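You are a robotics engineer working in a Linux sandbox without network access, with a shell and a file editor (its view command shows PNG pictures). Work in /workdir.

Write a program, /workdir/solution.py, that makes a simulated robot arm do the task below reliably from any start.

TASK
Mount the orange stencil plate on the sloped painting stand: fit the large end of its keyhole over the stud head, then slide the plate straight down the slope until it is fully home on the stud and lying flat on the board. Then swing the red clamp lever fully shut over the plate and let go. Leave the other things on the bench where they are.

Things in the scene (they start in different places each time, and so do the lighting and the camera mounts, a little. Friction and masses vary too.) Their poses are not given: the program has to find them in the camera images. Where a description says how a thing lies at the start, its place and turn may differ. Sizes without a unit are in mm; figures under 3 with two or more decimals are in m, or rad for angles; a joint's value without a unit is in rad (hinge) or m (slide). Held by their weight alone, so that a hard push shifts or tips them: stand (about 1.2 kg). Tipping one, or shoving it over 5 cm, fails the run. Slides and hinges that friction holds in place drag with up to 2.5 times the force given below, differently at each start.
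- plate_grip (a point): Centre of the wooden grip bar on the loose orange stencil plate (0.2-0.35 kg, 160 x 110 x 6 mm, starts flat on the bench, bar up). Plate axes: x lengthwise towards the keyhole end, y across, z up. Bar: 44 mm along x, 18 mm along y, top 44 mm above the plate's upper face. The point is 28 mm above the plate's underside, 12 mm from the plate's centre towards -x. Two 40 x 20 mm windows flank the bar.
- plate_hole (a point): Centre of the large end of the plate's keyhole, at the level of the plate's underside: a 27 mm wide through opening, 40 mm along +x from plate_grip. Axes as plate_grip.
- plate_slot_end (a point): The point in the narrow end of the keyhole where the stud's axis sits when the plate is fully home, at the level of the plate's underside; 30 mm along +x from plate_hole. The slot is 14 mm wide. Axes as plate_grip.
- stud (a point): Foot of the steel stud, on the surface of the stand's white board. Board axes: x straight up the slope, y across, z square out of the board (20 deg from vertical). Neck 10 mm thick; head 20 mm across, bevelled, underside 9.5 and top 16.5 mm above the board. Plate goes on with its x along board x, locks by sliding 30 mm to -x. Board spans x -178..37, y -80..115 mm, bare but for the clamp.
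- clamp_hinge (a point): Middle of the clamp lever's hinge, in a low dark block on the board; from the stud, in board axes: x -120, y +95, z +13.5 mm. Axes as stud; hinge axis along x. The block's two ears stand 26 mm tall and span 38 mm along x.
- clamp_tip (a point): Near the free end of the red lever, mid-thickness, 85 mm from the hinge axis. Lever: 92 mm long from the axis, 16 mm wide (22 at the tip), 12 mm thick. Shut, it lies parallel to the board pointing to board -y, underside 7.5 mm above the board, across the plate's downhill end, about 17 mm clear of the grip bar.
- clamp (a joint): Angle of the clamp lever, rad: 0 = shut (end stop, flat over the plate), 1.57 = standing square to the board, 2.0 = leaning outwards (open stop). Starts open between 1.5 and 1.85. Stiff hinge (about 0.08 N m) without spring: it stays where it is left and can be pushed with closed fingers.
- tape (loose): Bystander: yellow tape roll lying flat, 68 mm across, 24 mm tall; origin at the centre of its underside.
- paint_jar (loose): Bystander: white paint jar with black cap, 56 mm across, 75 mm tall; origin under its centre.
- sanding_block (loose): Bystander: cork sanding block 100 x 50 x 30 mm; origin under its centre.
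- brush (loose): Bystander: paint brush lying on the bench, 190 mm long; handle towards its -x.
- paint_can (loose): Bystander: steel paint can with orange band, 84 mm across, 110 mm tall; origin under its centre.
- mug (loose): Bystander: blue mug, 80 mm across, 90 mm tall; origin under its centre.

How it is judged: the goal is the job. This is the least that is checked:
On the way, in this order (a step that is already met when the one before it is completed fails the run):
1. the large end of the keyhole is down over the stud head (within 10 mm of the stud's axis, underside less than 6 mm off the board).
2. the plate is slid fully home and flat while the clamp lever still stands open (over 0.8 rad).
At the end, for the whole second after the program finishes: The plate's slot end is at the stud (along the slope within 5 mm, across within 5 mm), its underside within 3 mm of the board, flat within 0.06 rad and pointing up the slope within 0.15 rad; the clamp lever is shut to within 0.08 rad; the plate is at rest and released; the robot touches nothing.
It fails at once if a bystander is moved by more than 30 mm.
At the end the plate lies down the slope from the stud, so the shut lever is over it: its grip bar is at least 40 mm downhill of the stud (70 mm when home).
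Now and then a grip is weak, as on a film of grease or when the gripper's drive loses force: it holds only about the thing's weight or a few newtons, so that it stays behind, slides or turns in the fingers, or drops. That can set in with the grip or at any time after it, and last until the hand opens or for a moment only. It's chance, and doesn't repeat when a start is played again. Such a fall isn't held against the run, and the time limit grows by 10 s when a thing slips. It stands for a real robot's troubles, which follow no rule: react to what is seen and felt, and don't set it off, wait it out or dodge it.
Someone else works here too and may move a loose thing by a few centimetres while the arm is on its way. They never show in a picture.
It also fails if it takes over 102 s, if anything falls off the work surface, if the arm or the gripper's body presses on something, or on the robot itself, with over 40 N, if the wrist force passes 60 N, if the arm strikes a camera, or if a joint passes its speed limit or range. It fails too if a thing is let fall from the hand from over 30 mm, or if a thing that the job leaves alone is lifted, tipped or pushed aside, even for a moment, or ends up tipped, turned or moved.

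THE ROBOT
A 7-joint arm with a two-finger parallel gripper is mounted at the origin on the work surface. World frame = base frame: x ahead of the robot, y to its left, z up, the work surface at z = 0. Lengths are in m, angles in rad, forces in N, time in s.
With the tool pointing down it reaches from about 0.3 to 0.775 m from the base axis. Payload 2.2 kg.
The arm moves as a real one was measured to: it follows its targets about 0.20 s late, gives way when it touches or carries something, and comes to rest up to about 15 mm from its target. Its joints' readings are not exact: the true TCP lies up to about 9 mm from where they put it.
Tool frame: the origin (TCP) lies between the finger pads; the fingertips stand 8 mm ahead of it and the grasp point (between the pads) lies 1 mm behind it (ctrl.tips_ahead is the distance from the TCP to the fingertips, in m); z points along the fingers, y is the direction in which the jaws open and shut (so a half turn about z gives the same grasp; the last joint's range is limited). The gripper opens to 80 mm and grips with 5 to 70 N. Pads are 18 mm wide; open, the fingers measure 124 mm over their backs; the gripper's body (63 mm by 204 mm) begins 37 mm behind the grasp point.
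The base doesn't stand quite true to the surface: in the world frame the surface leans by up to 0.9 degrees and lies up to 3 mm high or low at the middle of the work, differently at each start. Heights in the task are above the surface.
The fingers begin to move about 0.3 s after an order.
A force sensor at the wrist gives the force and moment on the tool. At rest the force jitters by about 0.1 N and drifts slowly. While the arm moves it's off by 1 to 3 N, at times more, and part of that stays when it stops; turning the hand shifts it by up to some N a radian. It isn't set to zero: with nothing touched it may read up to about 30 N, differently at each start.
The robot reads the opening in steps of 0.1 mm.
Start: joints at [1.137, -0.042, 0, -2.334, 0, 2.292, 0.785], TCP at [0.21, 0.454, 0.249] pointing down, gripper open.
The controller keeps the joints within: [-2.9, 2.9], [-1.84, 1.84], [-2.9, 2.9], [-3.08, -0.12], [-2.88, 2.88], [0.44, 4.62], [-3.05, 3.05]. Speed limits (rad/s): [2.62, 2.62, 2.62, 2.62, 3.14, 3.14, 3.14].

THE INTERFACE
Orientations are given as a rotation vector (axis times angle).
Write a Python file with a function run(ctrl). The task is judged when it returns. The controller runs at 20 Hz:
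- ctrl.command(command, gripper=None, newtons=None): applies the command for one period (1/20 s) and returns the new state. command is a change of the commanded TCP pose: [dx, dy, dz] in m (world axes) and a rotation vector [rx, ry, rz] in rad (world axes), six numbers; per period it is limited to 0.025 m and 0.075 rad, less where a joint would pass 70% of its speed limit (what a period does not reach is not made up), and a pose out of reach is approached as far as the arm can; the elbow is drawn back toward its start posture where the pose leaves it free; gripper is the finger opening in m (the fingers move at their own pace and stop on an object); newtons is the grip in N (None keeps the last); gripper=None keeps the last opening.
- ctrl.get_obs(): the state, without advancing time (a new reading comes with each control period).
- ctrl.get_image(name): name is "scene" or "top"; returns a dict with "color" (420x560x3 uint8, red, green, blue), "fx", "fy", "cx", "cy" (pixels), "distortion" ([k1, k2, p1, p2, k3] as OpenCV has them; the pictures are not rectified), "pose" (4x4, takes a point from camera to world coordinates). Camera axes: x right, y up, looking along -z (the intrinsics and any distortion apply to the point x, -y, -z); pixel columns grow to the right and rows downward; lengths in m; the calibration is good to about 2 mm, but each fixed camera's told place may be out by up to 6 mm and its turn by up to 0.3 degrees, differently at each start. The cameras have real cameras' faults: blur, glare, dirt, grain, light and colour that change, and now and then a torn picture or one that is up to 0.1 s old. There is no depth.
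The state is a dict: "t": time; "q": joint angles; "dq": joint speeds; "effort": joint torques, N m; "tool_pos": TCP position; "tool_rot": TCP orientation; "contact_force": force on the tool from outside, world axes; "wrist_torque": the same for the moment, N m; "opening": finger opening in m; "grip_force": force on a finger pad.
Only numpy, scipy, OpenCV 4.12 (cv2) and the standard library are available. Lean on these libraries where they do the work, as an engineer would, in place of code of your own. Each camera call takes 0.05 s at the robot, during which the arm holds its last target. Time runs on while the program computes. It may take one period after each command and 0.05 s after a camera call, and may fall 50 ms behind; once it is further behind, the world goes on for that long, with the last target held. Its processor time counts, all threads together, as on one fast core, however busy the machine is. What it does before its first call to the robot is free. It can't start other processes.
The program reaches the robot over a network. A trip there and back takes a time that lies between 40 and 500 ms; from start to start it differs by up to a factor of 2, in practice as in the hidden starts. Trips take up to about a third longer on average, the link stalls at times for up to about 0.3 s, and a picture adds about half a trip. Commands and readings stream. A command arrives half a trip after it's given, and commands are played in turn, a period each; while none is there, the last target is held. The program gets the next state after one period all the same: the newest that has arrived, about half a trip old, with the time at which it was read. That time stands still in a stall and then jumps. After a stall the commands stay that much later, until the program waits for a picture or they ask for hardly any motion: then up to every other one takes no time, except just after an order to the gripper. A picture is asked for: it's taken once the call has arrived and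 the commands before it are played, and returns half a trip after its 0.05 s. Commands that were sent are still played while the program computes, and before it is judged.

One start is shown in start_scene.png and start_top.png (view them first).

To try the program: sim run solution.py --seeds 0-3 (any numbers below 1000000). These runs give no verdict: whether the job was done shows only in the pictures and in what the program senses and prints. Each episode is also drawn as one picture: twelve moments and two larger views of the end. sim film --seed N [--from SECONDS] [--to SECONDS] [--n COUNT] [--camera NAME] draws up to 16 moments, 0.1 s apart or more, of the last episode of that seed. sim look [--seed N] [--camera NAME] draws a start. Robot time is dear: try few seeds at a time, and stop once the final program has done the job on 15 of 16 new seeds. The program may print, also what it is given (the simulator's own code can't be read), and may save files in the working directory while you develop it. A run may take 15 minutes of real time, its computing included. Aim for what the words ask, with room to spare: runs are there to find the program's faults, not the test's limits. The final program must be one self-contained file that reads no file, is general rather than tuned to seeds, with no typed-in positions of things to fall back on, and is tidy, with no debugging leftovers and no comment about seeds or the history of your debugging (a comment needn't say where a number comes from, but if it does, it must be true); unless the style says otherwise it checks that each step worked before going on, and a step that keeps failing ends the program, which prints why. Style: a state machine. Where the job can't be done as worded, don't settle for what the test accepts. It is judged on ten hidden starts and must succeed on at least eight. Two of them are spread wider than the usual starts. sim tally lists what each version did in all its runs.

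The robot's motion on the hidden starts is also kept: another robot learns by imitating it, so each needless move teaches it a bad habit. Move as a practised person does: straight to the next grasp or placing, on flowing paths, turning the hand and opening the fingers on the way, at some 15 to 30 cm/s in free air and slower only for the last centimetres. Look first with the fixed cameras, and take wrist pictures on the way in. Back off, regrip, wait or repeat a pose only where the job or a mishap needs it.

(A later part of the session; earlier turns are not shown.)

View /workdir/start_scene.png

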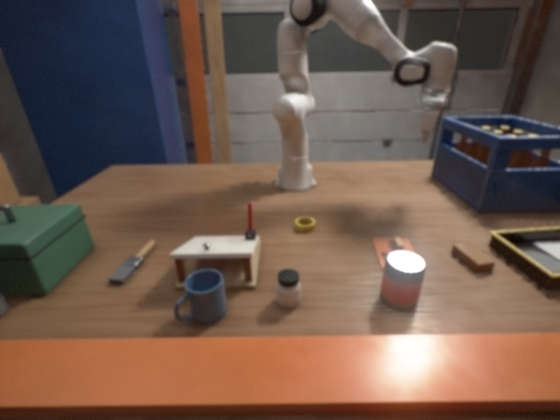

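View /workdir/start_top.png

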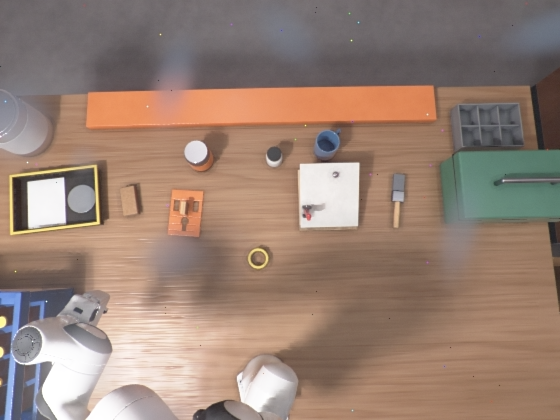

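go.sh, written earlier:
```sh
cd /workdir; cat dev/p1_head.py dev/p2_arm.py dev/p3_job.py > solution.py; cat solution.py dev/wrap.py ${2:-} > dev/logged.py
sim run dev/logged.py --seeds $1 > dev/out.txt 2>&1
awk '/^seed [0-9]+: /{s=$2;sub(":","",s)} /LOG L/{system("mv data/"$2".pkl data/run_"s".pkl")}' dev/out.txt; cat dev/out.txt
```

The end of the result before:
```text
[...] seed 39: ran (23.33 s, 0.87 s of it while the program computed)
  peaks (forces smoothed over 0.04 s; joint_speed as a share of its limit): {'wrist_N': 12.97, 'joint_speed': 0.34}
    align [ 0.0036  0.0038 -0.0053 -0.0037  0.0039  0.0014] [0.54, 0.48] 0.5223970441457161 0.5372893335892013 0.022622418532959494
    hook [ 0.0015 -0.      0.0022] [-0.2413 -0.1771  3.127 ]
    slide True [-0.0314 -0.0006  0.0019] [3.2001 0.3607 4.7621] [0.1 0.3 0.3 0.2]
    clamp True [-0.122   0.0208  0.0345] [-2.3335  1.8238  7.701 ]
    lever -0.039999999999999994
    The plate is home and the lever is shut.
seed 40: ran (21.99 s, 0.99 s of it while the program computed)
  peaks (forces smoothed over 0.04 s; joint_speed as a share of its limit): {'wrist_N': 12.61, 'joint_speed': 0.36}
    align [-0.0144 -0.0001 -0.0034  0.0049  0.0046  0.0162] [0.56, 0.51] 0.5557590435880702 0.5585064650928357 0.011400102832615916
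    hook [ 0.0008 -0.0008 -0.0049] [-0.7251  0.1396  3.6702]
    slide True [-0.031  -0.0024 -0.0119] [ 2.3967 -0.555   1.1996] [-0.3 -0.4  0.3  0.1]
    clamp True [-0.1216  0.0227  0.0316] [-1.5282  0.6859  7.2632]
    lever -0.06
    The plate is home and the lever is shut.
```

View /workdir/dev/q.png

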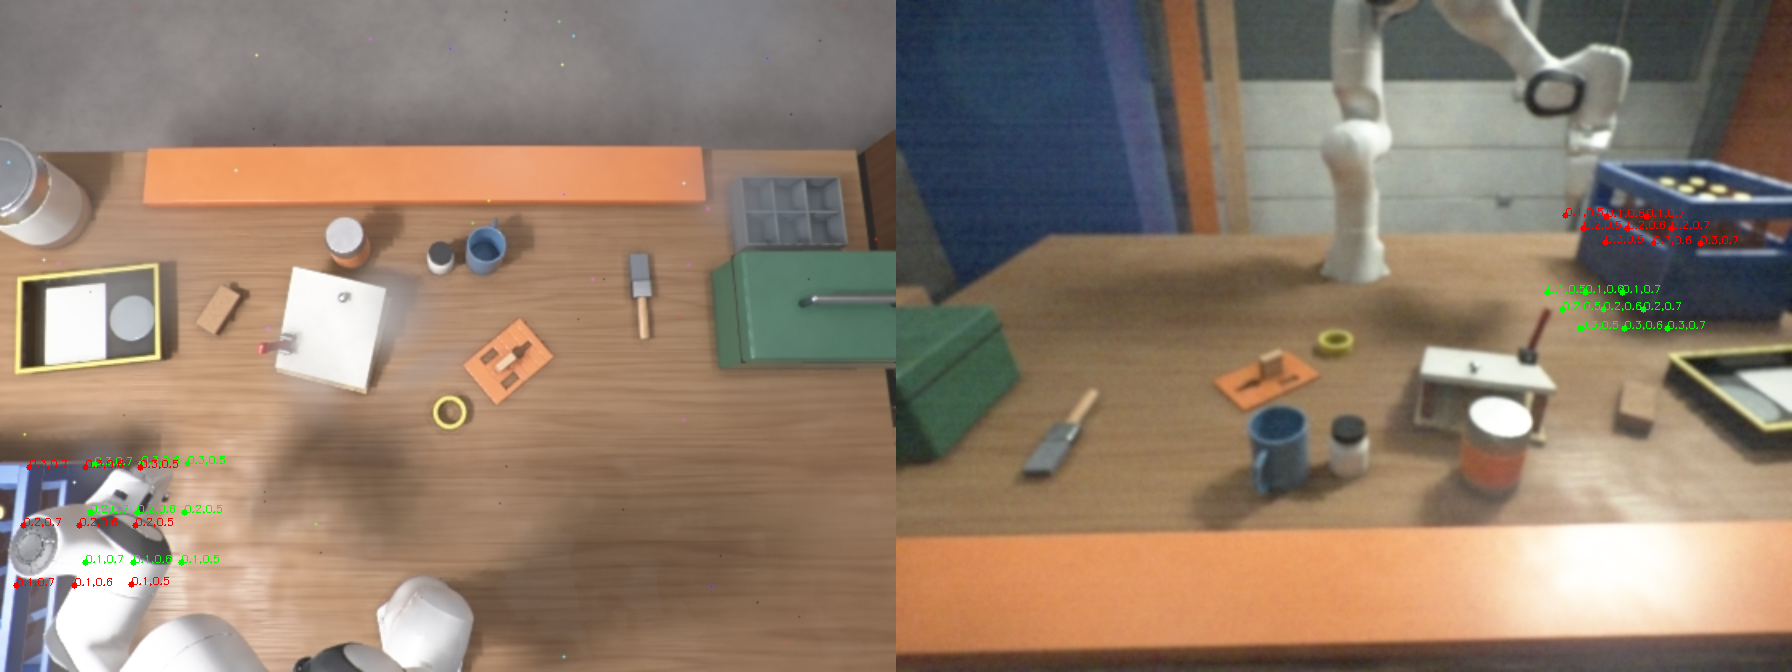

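```bash
cd /workdir && cat dev/p3_job.py && cat dev/go.sh
```

```bash
cd /workdir && cat dev/p1_head.py
```

```bash
cd /workdir && cat dev/p2_arm.py; cat dev/wrap.py; cat dev/ed.py
```

```text
# ---------------------------------------------------------------- the job

HOVER = 0.036
PLATE_WEIGHT = 2.7
NOSE_DOWN = 0.022  # A nose that is up would butt against the stud's head instead of passing under it.
SEATED = 0.007
LIGHT_GRIP = 12
PRESS = 1.0
ROOM = 0.020
TRIES = 5
UNCLEAR = "the plate in the hand is not clear in the pictures"
END_FOR_END = pose(0.024 * X, turn(np.pi * Z))
HAND_POINTS = np.vstack([PALM_POINTS, grid(0, np.linspace(-0.05, 0.05, 5), [0.008, -0.015])])


class Failure(Exception):
    """The job cannot go on."""


def clearance(frames, points, obstacles):
    swept = np.vstack([apply(frame, points) for frame in frames])
    return np.min(cdist(swept, obstacles[:, :3]) - obstacles[:, 3])


def moved(body, was, distance, angle):
    change = difference(body.frame, was.frame)
    return norm(change[:3]) > distance or norm(change[3:]) > angle


class Job:
    """Each state does one step, checks it, and returns the state to go on with (None when the job is done)."""

    def __init__(self, ctrl):
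        self.arm = Arm(ctrl)
        self.cameras = {}        # Camera frames, once they are brought into register.
        self.board = self.plate = None
        self.pots = []
        self.lever = None        # The lever's angle as last seen.
        self.rest = None         # A free place on the bench: where the plate lay at first.
        self.grip = None         # The tool's planned frame on the plate.
        self.width = None        # The bar's width between the fingers.
        self.carry_spin = None
        self.in_hand = None      # The plate's frame relative to the tool's readings.
        self.swung = False       # Whether the plate has turned between the fingers.
        self.offset = np.zeros(3)  # The tool's readings less its place in the pictures, in board axes.
        self.visits = Counter()
        self.trouble = None

    def run(self):
        state = self.survey
        while state:
            self.visits[state.__name__] += 1
            if self.visits[state.__name__] > TRIES:
                raise Failure(f"'{state.__name__}' was tried {TRIES} times; the last trouble: {self.trouble}")
            state = state()

    def mishap(self, trouble, state):
        print(f"{self.arm.obs['t']:.1f} s: {trouble}")
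        self.trouble = trouble
        return state

    # ---- seeing

    def view(self, name):
        return View(self.arm.picture(name), self.cameras.get(name))

    def look(self):
        scene = self.view("scene")
        return [self.view("top"), scene]

    def screens(self):
        """What may hide the plate."""
        return np.vstack([self.arm.solid(), self.obstacles()])

    def find_pots(self, top):
        """The bystanders that are tall enough to meet the hand."""
        self.pots = []
        for shape in (CAN, MUG, JAR):
            frames = candidates([top], shape, pose(), BENCH, [np.eye(3)], 3, self.screens())
            found = [best_fit([Body(shape, frame)], [top], NOTHING) for frame in frames]
            clearest = max(abs(seen) for _, seen in found)
            if shape is CAN:  # The mug is as round and as wide, but darker inside than the can's lid.
                lid = grid([-0.02, 0, 0.02], [-0.02, 0, 0.02], shape.level)
                found = [(pot, -top.at("dark", apply(pot.frame, lid)).mean()) for pot, seen in found if abs(seen) >= 0.65 * clearest]
            self.pots.append(max(found, key=lambda pair: pair[1])[0])

    def find_plate(self, views, plane, region, rotations, count=2):
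        frames = candidates(views, PLATE, plane, region, rotations, count, self.arm.solid())
        guesses = [Body(PLATE, frame @ flip, ON_BENCH, plane[:3, :3]) for frame in frames for flip in (pose(), END_FOR_END)]
        return best_fit(guesses, views, self.screens())

    def find_fallen_plate(self, views):
        """The plate may lie on the bench, lie on the board, or lean on something."""
        found = [self.find_plate(views, pose(), BENCH, yaws(180, 7.5)),
                 self.find_plate(views, self.board.frame, (-0.25, 0.08, -0.14, 0.17), yaws(180, 7.5))]
        flat, seen = max(found, key=lambda pair: pair[1])
        if seen < 0.62:
            ray = views[0].eye - flat.frame[:3, 3]
            guesses = [Body(PLATE, pose(flat.frame[:3, 3] + ray / ray[2] * (height - flat.frame[2, 3]),
                                        turn(lean) @ turn(heading(flat.frame) * Z)), (0.02,) * 3 + (0.2,) * 3)
                       for height in (0.012, 0.03, 0.055, 0.08) for lean in (0 * X, -0.25 * Y, 0.25 * Y, -0.25 * X, 0.25 * X)]
            leaning, leaning_seen = best_fit(guesses, views, self.screens())
            if leaning_seen > seen + 0.03:
                return leaning, leaning_seen
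        return flat, seen

    def follow_pots(self, top):
        """Keep up with bystanders that someone has moved."""
        screens = self.arm.solid()
        for index, pot in enumerate(self.pots):
            clarity = top.clarity(pot, screens)
            if len(clarity) > 8 and clarity.mean() < 0.25:
                frames = candidates([top], pot.shape, pot.frame, around(0.06), [np.eye(3)], 1, screens)
                found, seen = best_fit([Body(pot.shape, frames[0])], [top], screens)
                if seen > 0.35:
                    self.pots[index] = found

    def refit_board(self, views, plate):
        """The stand's frame in these pictures, where a plate at the given frame hides part of it; None if unclear."""
        screens = np.vstack([self.arm.solid(), balls(apply(plate, PLATE_POINTS), 0.016)] + [pot.solid() for pot in self.pots])
        for shifts in ([0 * X], grid([-0.025, 0, 0.025], [-0.025, 0, 0.025], 0)):
            guesses = [Body(BOARD, shifted(self.board.frame, shift), (0.02, 0.02, 0, 0, 0, 0.05)) for shift in shifts]
            board, seen = best_fit(guesses, views, screens)
            print("board", seen, difference(board.frame, self.board.frame))
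            if seen > 0.42:
                return board
        return None

    # ---- geometry of the job

    @property
    def axes(self):
        return self.board.frame[:3, :3]

    def obstacles(self):
        return np.vstack([balls(apply(self.board.frame, BOARD_BALLS[:, :3]), BOARD_BALLS[:, 3]), self.board.solid()] + [pot.solid() for pot in self.pots])

    def hole(self):
        """Where the large hole of the plate in the hand is, in the board's frame."""
        return apply(inv(self.board.frame) @ self.arm.tool @ self.in_hand, HOLE)

    def tool_for(self, hole):
        """The tool's frame that puts the large hole at a place in the board's frame."""
        return self.board.frame @ pose(hole, turn(NOSE_DOWN * Y)) @ pose(-HOLE) @ inv(self.in_hand)

    def over_lever(self, grip, place):
        """The tool's frame with the TCP at a place in the board's frame and the hand heading as it held the plate.

        Square to the board the arm would be close to a singular posture here and swing its shoulder widely.
        So the hand is upright, and leans, in the arm's own plane, only low down where the palm must clear the bar.
        """
        frame = pose(apply(self.board.frame, self.offset + place))
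        lean = np.interp(place[2], [0.03, 0.08], [0.24, 0])
        frame[:3, :3] = turn(-lean * turn(bearing(frame) * Z) @ Y) @ turn(heading(self.board.frame @ grip) * Z) @ DOWN
        return frame

    def lever_route(self, places, turning):
        frames = [self.over_lever(self.grip, place) for place in places]
        return route(self.arm.goal, [frame[:3, 3] for frame in frames[:-1]], frames[-1], turning=turning)

    def on_stud(self, plate):
        """Whether a plate lies flat on the board with the stud somewhere in its keyhole."""
        on_board = inv(plate) @ self.board.frame
        x, y, z = on_board[:3, 3]
        return HOLE[0] - 0.009 < x < SLOT_END[0] + 0.005 and abs(y) < 0.009 and abs(z) < SEATED and on_board[2, 2] > 0.996

    def is_home(self, plate):
        on_board = inv(self.board.frame) @ plate
        miss = apply(on_board, SLOT_END)
        print("home", miss, heading(on_board))
        return self.on_stud(plate) and miss[0] < 0.0035 and abs(miss[1]) < 0.004 and abs(heading(on_board)) < 0.1

    def hand_offset(self):
        """With the plate home in the hand: the tool's readings less its true place, in board axes.

        Across the jaws the fingers are centred on the bar, so the plate tells all. Along them the same offset
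        also shifted the grasp, and it shows only as far as the plate has been turned since.
        """
        shift = apply(inv(self.board.frame), self.arm.tool[:3, 3]) - self.grip[:3, 3] + SLOT_END
        jaws, shown = np.abs(self.grip[:3, 1]), 1 - np.cos(self.carry_spin)
        return shift * (jaws + (X + Y - jaws) * shown / (1 + shown ** 2))

    def dropped(self):
        return self.arm.opening < self.width - 0.005

    def room(self, grip):
        """The gap between the palm and the nearest tall thing at a grasp."""
        return clearance([self.plate.frame @ grip], PALM_POINTS, self.obstacles())

    def wrist_travel(self, grip, first, second):
        """How far out the last joint goes if the hand turns by `first` to the grasp and by `second` to the stand."""
        start, pick, place = self.arm.goal, self.plate.frame @ grip, self.board.frame @ pose(-HOLE) @ grip
        q, widest = self.arm.q, abs(self.arm.q[6] + bearing(pick) - bearing(start) - first) - 0.3
        if widest < WRIST_RANGE:
            stops = [start, pick, place, self.over_lever(grip, HINGE + [0, 0.06, 0.07])]
            for begin, end, spin in zip(stops, stops[1:], (first, second, 0)):
                via = [stop[:3, 3] - 0.12 * stop[:3, 2] for stop in (begin, end)]
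                for frame in [*route(begin, via, end, spin, (0.15, 0.93), count=20)[1:], *[end] * 5]:
                    q = joints_towards(q, frame, 4)[0]
                    widest = max(widest, abs(q[6]))
        return widest

    def plan_grasp(self):
        """Choose how to hold the bar: room for the palm, wrist within range, least turning. Returns the turn to get there."""
        plate = self.plate.frame
        shortest = wrapped(heading(self.board.frame) - heading(plate))
        options = []
        for quarter in range(4):
            by_ends = quarter % 2
            grip = pose([0, 0, 0.038] if by_ends else [0.005, 0, 0.036], turn(quarter * np.pi / 2 * Z) @ DOWN)
            cost = 4 * by_ends + 800 * max(0, ROOM - self.room(grip))
            for first in wrapped(heading(plate @ grip) - heading(self.arm.goal)) + np.array([-2, 0, 2]) * np.pi:
                for second in (shortest, shortest - np.copysign(2 * np.pi, shortest)):
                    options.append((cost + 0.5 * abs(first) + abs(second), first, second, grip, by_ends))
        for _, first, second, grip, by_ends in sorted(options, key=lambda option: option[0]):
            if self.wrist_travel(grip, first, second) < max(WRIST_RANGE, abs(self.arm.q[6]) + 0.05):
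                if self.room(grip) < 0:
                    break
                self.grip, self.width, self.carry_spin = grip, BAR[1 - by_ends], second
                print("grasp", by_ends, first, second, self.room(grip), self.wrist_travel(grip, first, second))
                return first
        raise Failure("no grasp has room for the hand and keeps the wrist within its range")

    def grasp_still_good(self):
        first = wrapped(heading(self.plate.frame @ self.grip) - heading(self.arm.goal))
        self.carry_spin += wrapped(heading(self.board.frame) - heading(self.plate.frame) - self.carry_spin)
        return self.room(self.grip) > 0.7 * ROOM and self.wrist_travel(self.grip, first, self.carry_spin) < WRIST_RANGE + 0.1

    def grasp_or_approach(self):
        """Plan afresh; go straight down if the hand is already about right."""
        spin = self.plan_grasp()
        return self.grasp if abs(spin) < 0.5 and norm(apply(inv(self.plate.frame), self.arm.goal[:3, 3])[:2]) < 0.05 else self.approach

    def arch(self, end, spin, points, asides=(0,)):
        """A low route that leaves and arrives along the fingers and keeps the points clear of the tall things.

        It may swing up the slope by one of the `asides` before it comes down.
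        """
        start, obstacles = self.arm.goal, self.obstacles()

        def backed(frame, height):
            return frame[:3, 3] + frame[:3, 2] * (height - frame[2, 3]) / frame[2, 2]

        heights = np.arange(max(end[2, 3] + 0.05, min(start[2, 3] + 0.07, 0.2)), 0.35, 0.025)
        for height, steep, aside in itertools.product(heights, (False, True), asides):
            rising = height > start[2, 3] + 0.03
            via = [backed(start, (start[2, 3] + height) / 2), *[backed(start, height)] * (1 + steep)] if rising else []
            middle = (start[:2, 3] + end[:2, 3]) / 2
            if norm(middle) < 0.38 and norm(middle - end[:2, 3]) > 0.15:
                via.append(np.r_[unit(middle) * 0.42, max(height, start[2, 3])])
            via.append(backed(end, height) + aside * self.axes[:, 0])
            path = route(start, via, end, spin, ((0.15 + 0.1 * steep) * rising, 0.93))
            ends = min(clearance([stop], points, obstacles) for stop in (start, end))
            if clearance(path[::2], points, obstacles) > min(0.02, ends - 0.005):
                break
        print("arch", height, steep, aside, ends)
        return path

    def let_go(self):
        """Open the fingers while the arm eases off whatever it was pressing on."""
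        arm = self.arm
        arm.push = np.zeros(3)
        arm.fingers(self.width + 0.034)
        start, ease = arm.goal, difference(arm.tool, arm.goal) * (not arm.trimming.any())
        for share in np.linspace(0, 1, 7)[1:]:
            arm.step(nudged(start, share * ease))
        arm.trimming = EVERY_WAY

    # ---- states

    def survey(self):
        """Find the stand, the tall bystanders and the plate, and bring the two cameras into register on them."""
        views = self.look()
        top, scene = views
        doubt = 0.03 * (self.visits["survey"] - 1)  # Under lasting glare a fainter outline has to do.
        slants = [yaw @ turn(-SLOPE * Y) for yaw in yaws(48, 6)]
        frames = candidates([top], BOARD, pose(STUD_HEIGHT * Z), BENCH, slants, 2)
        self.board, seen = best_fit([Body(BOARD, frame, ON_BENCH) for frame in frames], [top], NOTHING)
        if seen < 0.45 - doubt:
            return self.mishap("the stand is not to be seen", self.survey)
        self.find_pots(top)
        screens = np.vstack([pot.solid() for pot in self.pots])
        fit([self.board], views, screens, (6, 4, 2), move_cameras=True)
        self.plate, seen = self.find_plate(views, pose(), BENCH, yaws(180, 7.5))
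        if seen < 0.3 - doubt:
            return self.mishap("the plate is not to be seen", self.survey)
        fit([self.board, self.plate], views, screens, (3, 2, 1.5), move_cameras=True)
        self.cameras = {"top": top.frame, "scene": scene.frame}
< truncated lines 289-299 >
...))
        views = self.look()
        self.follow_pots(views[0])
        before = quality(self.plate, views, self.screens())
        found, seen = self.find_plate(views[::-1], self.plate.frame, around(0.08), yaws(45, 7.5), 1)
        print("second", before, seen, difference(found.frame, self.plate.frame))
        if moved(found, self.plate, 0.005, 0.08) and seen > before + 0.06:
            self.plate = self.mishap("the plate has been moved", found)
        elif before < 0.12:
            return self.mishap("the plate is no longer where it was", self.recover)
        return self.grasp if self.grasp_still_good() else self.grasp_or_approach()

    def grasp(self):
        """Come down around the bar and close on it."""
        arm = self.arm
        arm.tare()
        arm.fingers(min(OPEN, self.width + 0.044))
        pick, up = self.plate.frame @ self.grip, self.plate.frame[:3, 2]
        path = route(arm.goal, [pick[:3, 3] + rise * up for rise in (0.065, 0.04)], pick, turning=(0, 0.6))
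        closing = False

        def blocked():
            nonlocal closing
            if not closing and norm(arm.goal[:3, 3] - pick[:3, 3]) < 0.018:
                closing = True
                arm.fingers(0.0)
            return arm.force @ up > 8

        stopped = arm.follow(path, 0.18, 0.06, 0.028, blocked)
        stopped = stopped or arm.hold(40, lambda: blocked() or arm.opening < self.width + 0.001)
        if stopped and (arm.tool[:3, 3] - pick[:3, 3]) @ up > 0.010 and arm.force @ up > 4:
            arm.trimming = NO_WAY
            return self.mishap("the fingers met something above the grasp", self.recover)
        arm.hold(2)
        print("grasped", difference(arm.tool, pick), arm.opening, arm.obs["grip_force"], arm.force)
        if abs(arm.opening - self.width) > 0.004:
            return self.mishap("the fingers did not close on the bar", self.recover)
        self.in_hand, self.swung = inv(self.grip), False
        if self.on_stud(self.plate.frame):
            self.in_hand = inv(arm.tool) @ self.plate.frame
            arm.tare()
            return self.slide
        self.in_hand[:3, :3] = arm.tool[:3, :3].T @ self.plate.frame[:3, :3]
        return self.carry

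    def carry(self):
        """Lift the plate and bring its large hole above the stud."""
        arm = self.arm
        arm.push = PLATE_WEIGHT * Z
        path = self.arch(self.tool_for(HOVER * Z), self.carry_spin, apply(self.in_hand, PLATE_POINTS), (0, 0.03, 0.06, 0.09))
        if arm.follow(path, SPEED, 0.06, 0.012, self.dropped) or arm.hold(2, self.dropped):
            arm.brake()
            return self.mishap("the plate slipped out of the fingers", self.recover)
        return self.align

    def align(self):
        """Measure how the plate sits in the hand, in the same pictures as the stand."""
        arm = self.arm
        scene, tool_then = self.view("scene"), arm.tool
        top, tool = self.view("top"), arm.tool
        if self.dropped():
            return self.mishap("the plate slipped out of the fingers", self.recover)
        expected = tool @ self.in_hand
        board = self.refit_board([top, scene], expected)
        if board and moved(board, self.board, 0.0035, 0.04):
            self.board = board
        # The arm was still settling for the first picture: carry that camera along with the hand.
        scene.frame = tool @ inv(tool_then) @ scene.frame
        (plate, seen), (swung, swung_seen) = held_plate([top, scene], expected, arm.solid(), self.screens())
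        from_above = max(quality(body, [top], self.screens()) for body in (plate, swung))
        across = expected[:3, 1]
        angle = difference(swung.frame, expected)[3:] @ across
        print("align", difference(inv(self.board.frame) @ plate.frame, inv(self.board.frame) @ expected), [round(float(quality(plate, [v], self.screens())), 2) for v in (top, scene)], seen, swung_seen, angle)
        self.swung = self.width == BAR[1] and angle > 0.09 and swung_seen > seen + 0.03
        if self.swung:
            print(f"The plate has swung by {angle:.2f} rad between the fingers; the board will turn it back.")
            plate, seen = Body(PLATE, nudged(tool, np.r_[0, 0, 0, -angle * across]) @ inv(tool) @ swung.frame), swung_seen
        if min(seen, from_above) < 0.3 and self.trouble != UNCLEAR:
            return self.mishap(UNCLEAR, self.align)
        if seen < 0.2:
            return self.mishap("the plate does not sit in the hand as it was grasped", self.set_down)
        self.in_hand = inv(tool) @ plate.frame
        return self.hook

    def hook(self):
        """Lower the large hole over the stud's head until the plate is felt to lie on the board."""
        arm, normal = self.arm, self.axes[:, 2]
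        arm.tare()
        if self.swung:
            arm.fingers(0.0, LIGHT_GRIP)
        via = [self.tool_for(height * Z)[:3, 3] for height in (0.031, 0.026, 0.018)]
        path = route(arm.goal, via, self.tool_for(-0.018 * Z), turning=(0, 0.3))
        contact = deque([False], maxlen=20 if self.swung else 6)

        def stopped():
            contact.append(arm.force @ normal > 2.5)
            if contact[-1] or self.hole()[2] < 0.014:
                arm.trimming = NO_WAY
            return self.dropped() or all(contact) or contact[-1] and self.hole()[2] < SEATED

        if not arm.follow(path, 0.05, 0.028, 0.044, stopped):
            arm.hold(arm.delay, stopped)
        arm.push = -PRESS * normal
        if self.hole()[2] > SEATED:  # A light, steady push lets the head's bevel guide the hole.
            arm.move(self.tool_for((self.hole()[2] - 0.008) * Z), speed=0.04)
            arm.hold(arm.delay, lambda: self.hole()[2] < SEATED)
        print("hook", self.hole(), arm.force @ self.axes)
        if self.dropped():
            return self.mishap("the plate slipped out of the fingers", self.recover)
        if self.hole()[2] > SEATED:
            return self.mishap("the plate rests on the stud's head", self.feel)
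        return self.slide

    def feel(self):
        """Spiral outwards on the stud's head until the hole drops over it."""
        arm = self.arm
        top = self.hole()[2]
        angles = np.linspace(0, 6 * np.pi, 50)
        spiral = np.c_[np.cos(angles), np.sin(angles), 0 * angles] * (angles / angles[-1] * 0.012)[:, None] + (top - 0.002) * Z
        places = [self.tool_for(hole) for hole in spiral]
        path = route(arm.goal, [place[:3, 3] for place in places], places[-1])
        if arm.follow(path, 0.025, until=lambda: self.dropped() or self.hole()[2] < top - 0.0035):
            arm.move(self.tool_for(self.hole() * [1, 1, 0]), speed=0.03)
            arm.hold(arm.delay + 4, lambda: self.hole()[2] < SEATED)
        if self.dropped():
            return self.mishap("the plate slipped out of the fingers", self.recover)
        if self.hole()[2] < SEATED:
            return self.slide
        return self.mishap("the hole did not find the stud", self.lift_off)

    def lift_off(self):
        """Take the plate off the stud for another look; every other time, for another grasp."""
        arm = self.arm
        arm.push = PLATE_WEIGHT * Z
        arm.fingers(0.0)
        arm.move(self.tool_for(HOVER * Z), [self.tool_for(self.hole() * [1, 1, 0] + HOVER * Z)[:3, 3]], speed=0.08)
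        arm.trimming = EVERY_WAY
        arm.hold(4)
        return self.align if self.visits["lift_off"] % 2 else self.set_down

    def slide(self):
        """Draw the plate down the slope until the slot's end stops it, and let go."""
        arm = self.arm
        arm.trimming = NO_WAY
        arm.push = -PRESS * self.axes[:, 2]
        home = (HOLE - SLOT_END)[0]
        _, across, height = self.hole()
        # The slot's end adds to the pull and takes load off the board.
        resistance = self.axes @ [1, 0, -0.25]
        to_go, sliding = deque([self.hole()[0] - home], maxlen=7), []

        def stopped():
            if arm.fresh:
                to_go.append(self.hole()[0] - home)
            if to_go[-1] > 0.006:
                if to_go[-1] < 0.022:
                    sliding.append(arm.force @ resistance)
                return self.dropped() or arm.force @ self.axes[:, 0] > 10
            extra = arm.force @ resistance - np.median(sliding or [0])
            return self.dropped() or extra > 1.8 or extra > 0.8 and to_go[0] - to_go[-1] < 0.0007

        def at(along):
            return self.tool_for([along, across, height - 0.002])

        via = [at(max(home, self.hole()[0] - 0.005))[:3, 3]]
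        felt = arm.move(at(home - 0.017), via, speed=0.04, last_speed=0.014, last_stretch=0.017, until=stopped)
        felt = felt or arm.hold(arm.delay, stopped)
        print("slide", felt, self.hole(), arm.force @ self.axes, np.round(sliding[::2], 1))
        if self.dropped():
            return self.mishap("the plate slipped out of the fingers", self.recover)
        if to_go[-1] > 0.007:
            return self.mishap(f"the plate stuck {1000 * to_go[-1]:.0f} mm short of home", self.recover)
        if to_go[-1] < -0.008 and not felt:
            return self.mishap("the slot's end was not felt", self.unhook)
        self.offset = self.hand_offset()
        self.let_go()
        return self.reach_over

    def unhook(self):
        """Slide back to the large hole, in case the stud is in the slot after all."""
        self.arm.move(self.tool_for(self.hole() * [0, 1, 1]), speed=0.04)
        self.arm.hold(self.arm.delay)
        return self.lift_off

    def reach_over(self):
        """Arch over the lever to its outer side, closing the fingers on the way, and check the plate from there."""
        arm = self.arm
        x, y, _ = HINGE
        outside = y + 0.035 - 0.092 * np.cos(np.clip(self.lever, 1.5, 2.0))
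        here = apply(inv(self.board.frame), arm.goal[:3, 3]) - self.offset
        places = [[*here[:2], max(here[2], 0.10)], [-0.085, 0.03, 0.14], [x, outside, 0.15], [x, outside, 0.088]]
        path = self.lever_route(places, (0.05, 0.5))

        def close_when_clear():
            if apply(inv(self.board.frame), arm.goal[:3, 3])[2] > 0.075:
                arm.fingers(0.0)

        arm.follow(path, 0.25, until=close_when_clear)
        views = [self.view("top")]
        if not self.sees_home(views):
            views = self.look()
            if not self.sees_home(views):
                return self.mishap("the plate is not home", self.recover)
        return self.clamp

    def sees_home(self, views):
        self.board = self.refit_board(views, self.board.frame @ pose(-SLOT_END)) or self.board
        home = self.board.frame @ pose(-SLOT_END)
        guesses = [Body(PLATE, home @ pose(up * X), (0.01, 0.01, 0, 0, 0, 0.1), self.axes) for up in (0, 0.015, 0.03)]
        plate, seen = best_fit(guesses, views, self.screens())
        print("seen", seen)
        return seen > 0.35 and self.is_home(plate.frame)

    def clamp(self):
        """Sweep the lever over and press it onto its stop, then lift away and look at it."""
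        arm, normal = self.arm, self.axes[:, 2]
        arm.tare()
        # The lever resists across the slope and out of the board, so only errors along the slope are taken up.
        uphill = np.r_[self.axes[:, 0], 0, 0, 0]
        arm.trimming = np.outer(uphill, uphill)
        x = HINGE[0]
        path = self.lever_route([[x, 0.09, 0.096], [x, 0.024, 0.075], [x, 0.020, 0.042], [x, 0.020, 0.008]], (0.1, 0.85))

        def height():
            return apply(inv(self.board.frame), arm.tool[:3, 3])[2]

        def pressed():
            return arm.force @ normal > (7 if height() < 0.042 else 16)

        felt = arm.follow(path, 0.15, 0.025, 0.032, pressed) or arm.hold(arm.delay, pressed)
        felt, on_lever = felt and height() < 0.042, height() > 0.022
        print("clamp", felt, apply(inv(self.board.frame), arm.tool[:3, 3]) - self.offset, arm.force @ self.axes)
        arm.move(shifted(arm.goal, -0.095 * arm.goal[:3, 2]))
        arm.trimming = EVERY_WAY
        self.lever = lever_angle(self.view("scene"), self.board.frame)
        print("lever", self.lever)
        if felt and self.lever < (0.15 if on_lever else 0.05):
            print("The plate is home and the lever is shut.")
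            return None
        if self.lever > 0.3 or not on_lever:
            self.offset[0] -= 0.011 * self.visits["clamp"] * (-1) ** self.visits["clamp"]
        return self.mishap(f"the lever stands at {self.lever:.2f} rad", self.reach_over)

    def set_down(self):
        """Lay the plate back on the bench, for a fresh grasp."""
        arm = self.arm
        place = self.rest @ inv(self.in_hand)
        arm.follow(self.arch(shifted(place, 0.04 * Z), -self.carry_spin, apply(self.in_hand, PLATE_POINTS)), until=self.dropped)
        if not self.dropped():
            arm.hold(arm.delay)
            arm.tare()
            arm.fingers(0.0, LIGHT_GRIP)
            arm.trimming = NO_WAY
            arm.move(shifted(place, -0.02 * Z), speed=0.03, until=lambda: arm.force[2] > 8)
        return self.recover

    def recover(self):
        """Let go, lift clear and find the plate again; swing aside if the arm hides it."""
        arm = self.arm
        self.let_go()
        at_stand = norm(difference(arm.goal, self.board.frame)[:2]) < 0.25
        rise = np.clip((0.21 if at_stand else 0.12) - arm.goal[2, 3], 0, 0.09)
        if rise > 0.01:
            arm.move(shifted(arm.goal, -rise * arm.goal[:3, 2]))
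        views = self.look()
        plate, seen = self.find_fallen_plate(views)
        print("fallen", seen, [len(v.clarity(plate, self.screens())) for v in views])
        if seen < 0.45:
            now = bearing(arm.goal)
            aside = np.clip(now - np.copysign(1.0, now), -0.9, 0.9)
            away = pose(turn(aside * Z) @ [0.42, 0, 0.28], turn((heading(arm.goal) + aside - now) * Z) @ DOWN)
            arm.move(away, [np.r_[arm.goal[:2, 3], 0.28]])
            views = self.look()
            plate, seen = self.find_fallen_plate(views)
        print("fallen", seen, plate.frame[:3, 3], rotvec(plate.frame[:3, :3]))
        if seen < 0.28:
            return self.mishap("the plate is not to be seen", self.recover)
        if plate.frame[2, 2] < 0.75:
            raise Failure("the plate leans too steeply to be grasped")
        self.plate = plate
        self.follow_pots(views[0])
        self.board = self.refit_board(views, plate.frame) or self.board
        self.lever = max(self.lever, lever_angle(views[1], self.board.frame))
        return self.reach_over if self.is_home(plate.frame) else self.grasp_or_approach()


def run(ctrl):
    try:
        Job(ctrl).run()
    except Failure as failure:
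        print("Stopped:", failure)
cd /workdir; cat dev/p1_head.py dev/p2_arm.py dev/p3_job.py > solution.py; cat solution.py dev/wrap.py ${2:-} > dev/logged.py
sim run dev/logged.py --seeds $1 > dev/out.txt 2>&1
awk '/^seed [0-9]+: /{s=$2;sub(":","",s)} /LOG L/{system("mv data/"$2".pkl data/run_"s".pkl")}' dev/out.txt; cat dev/out.txt
```

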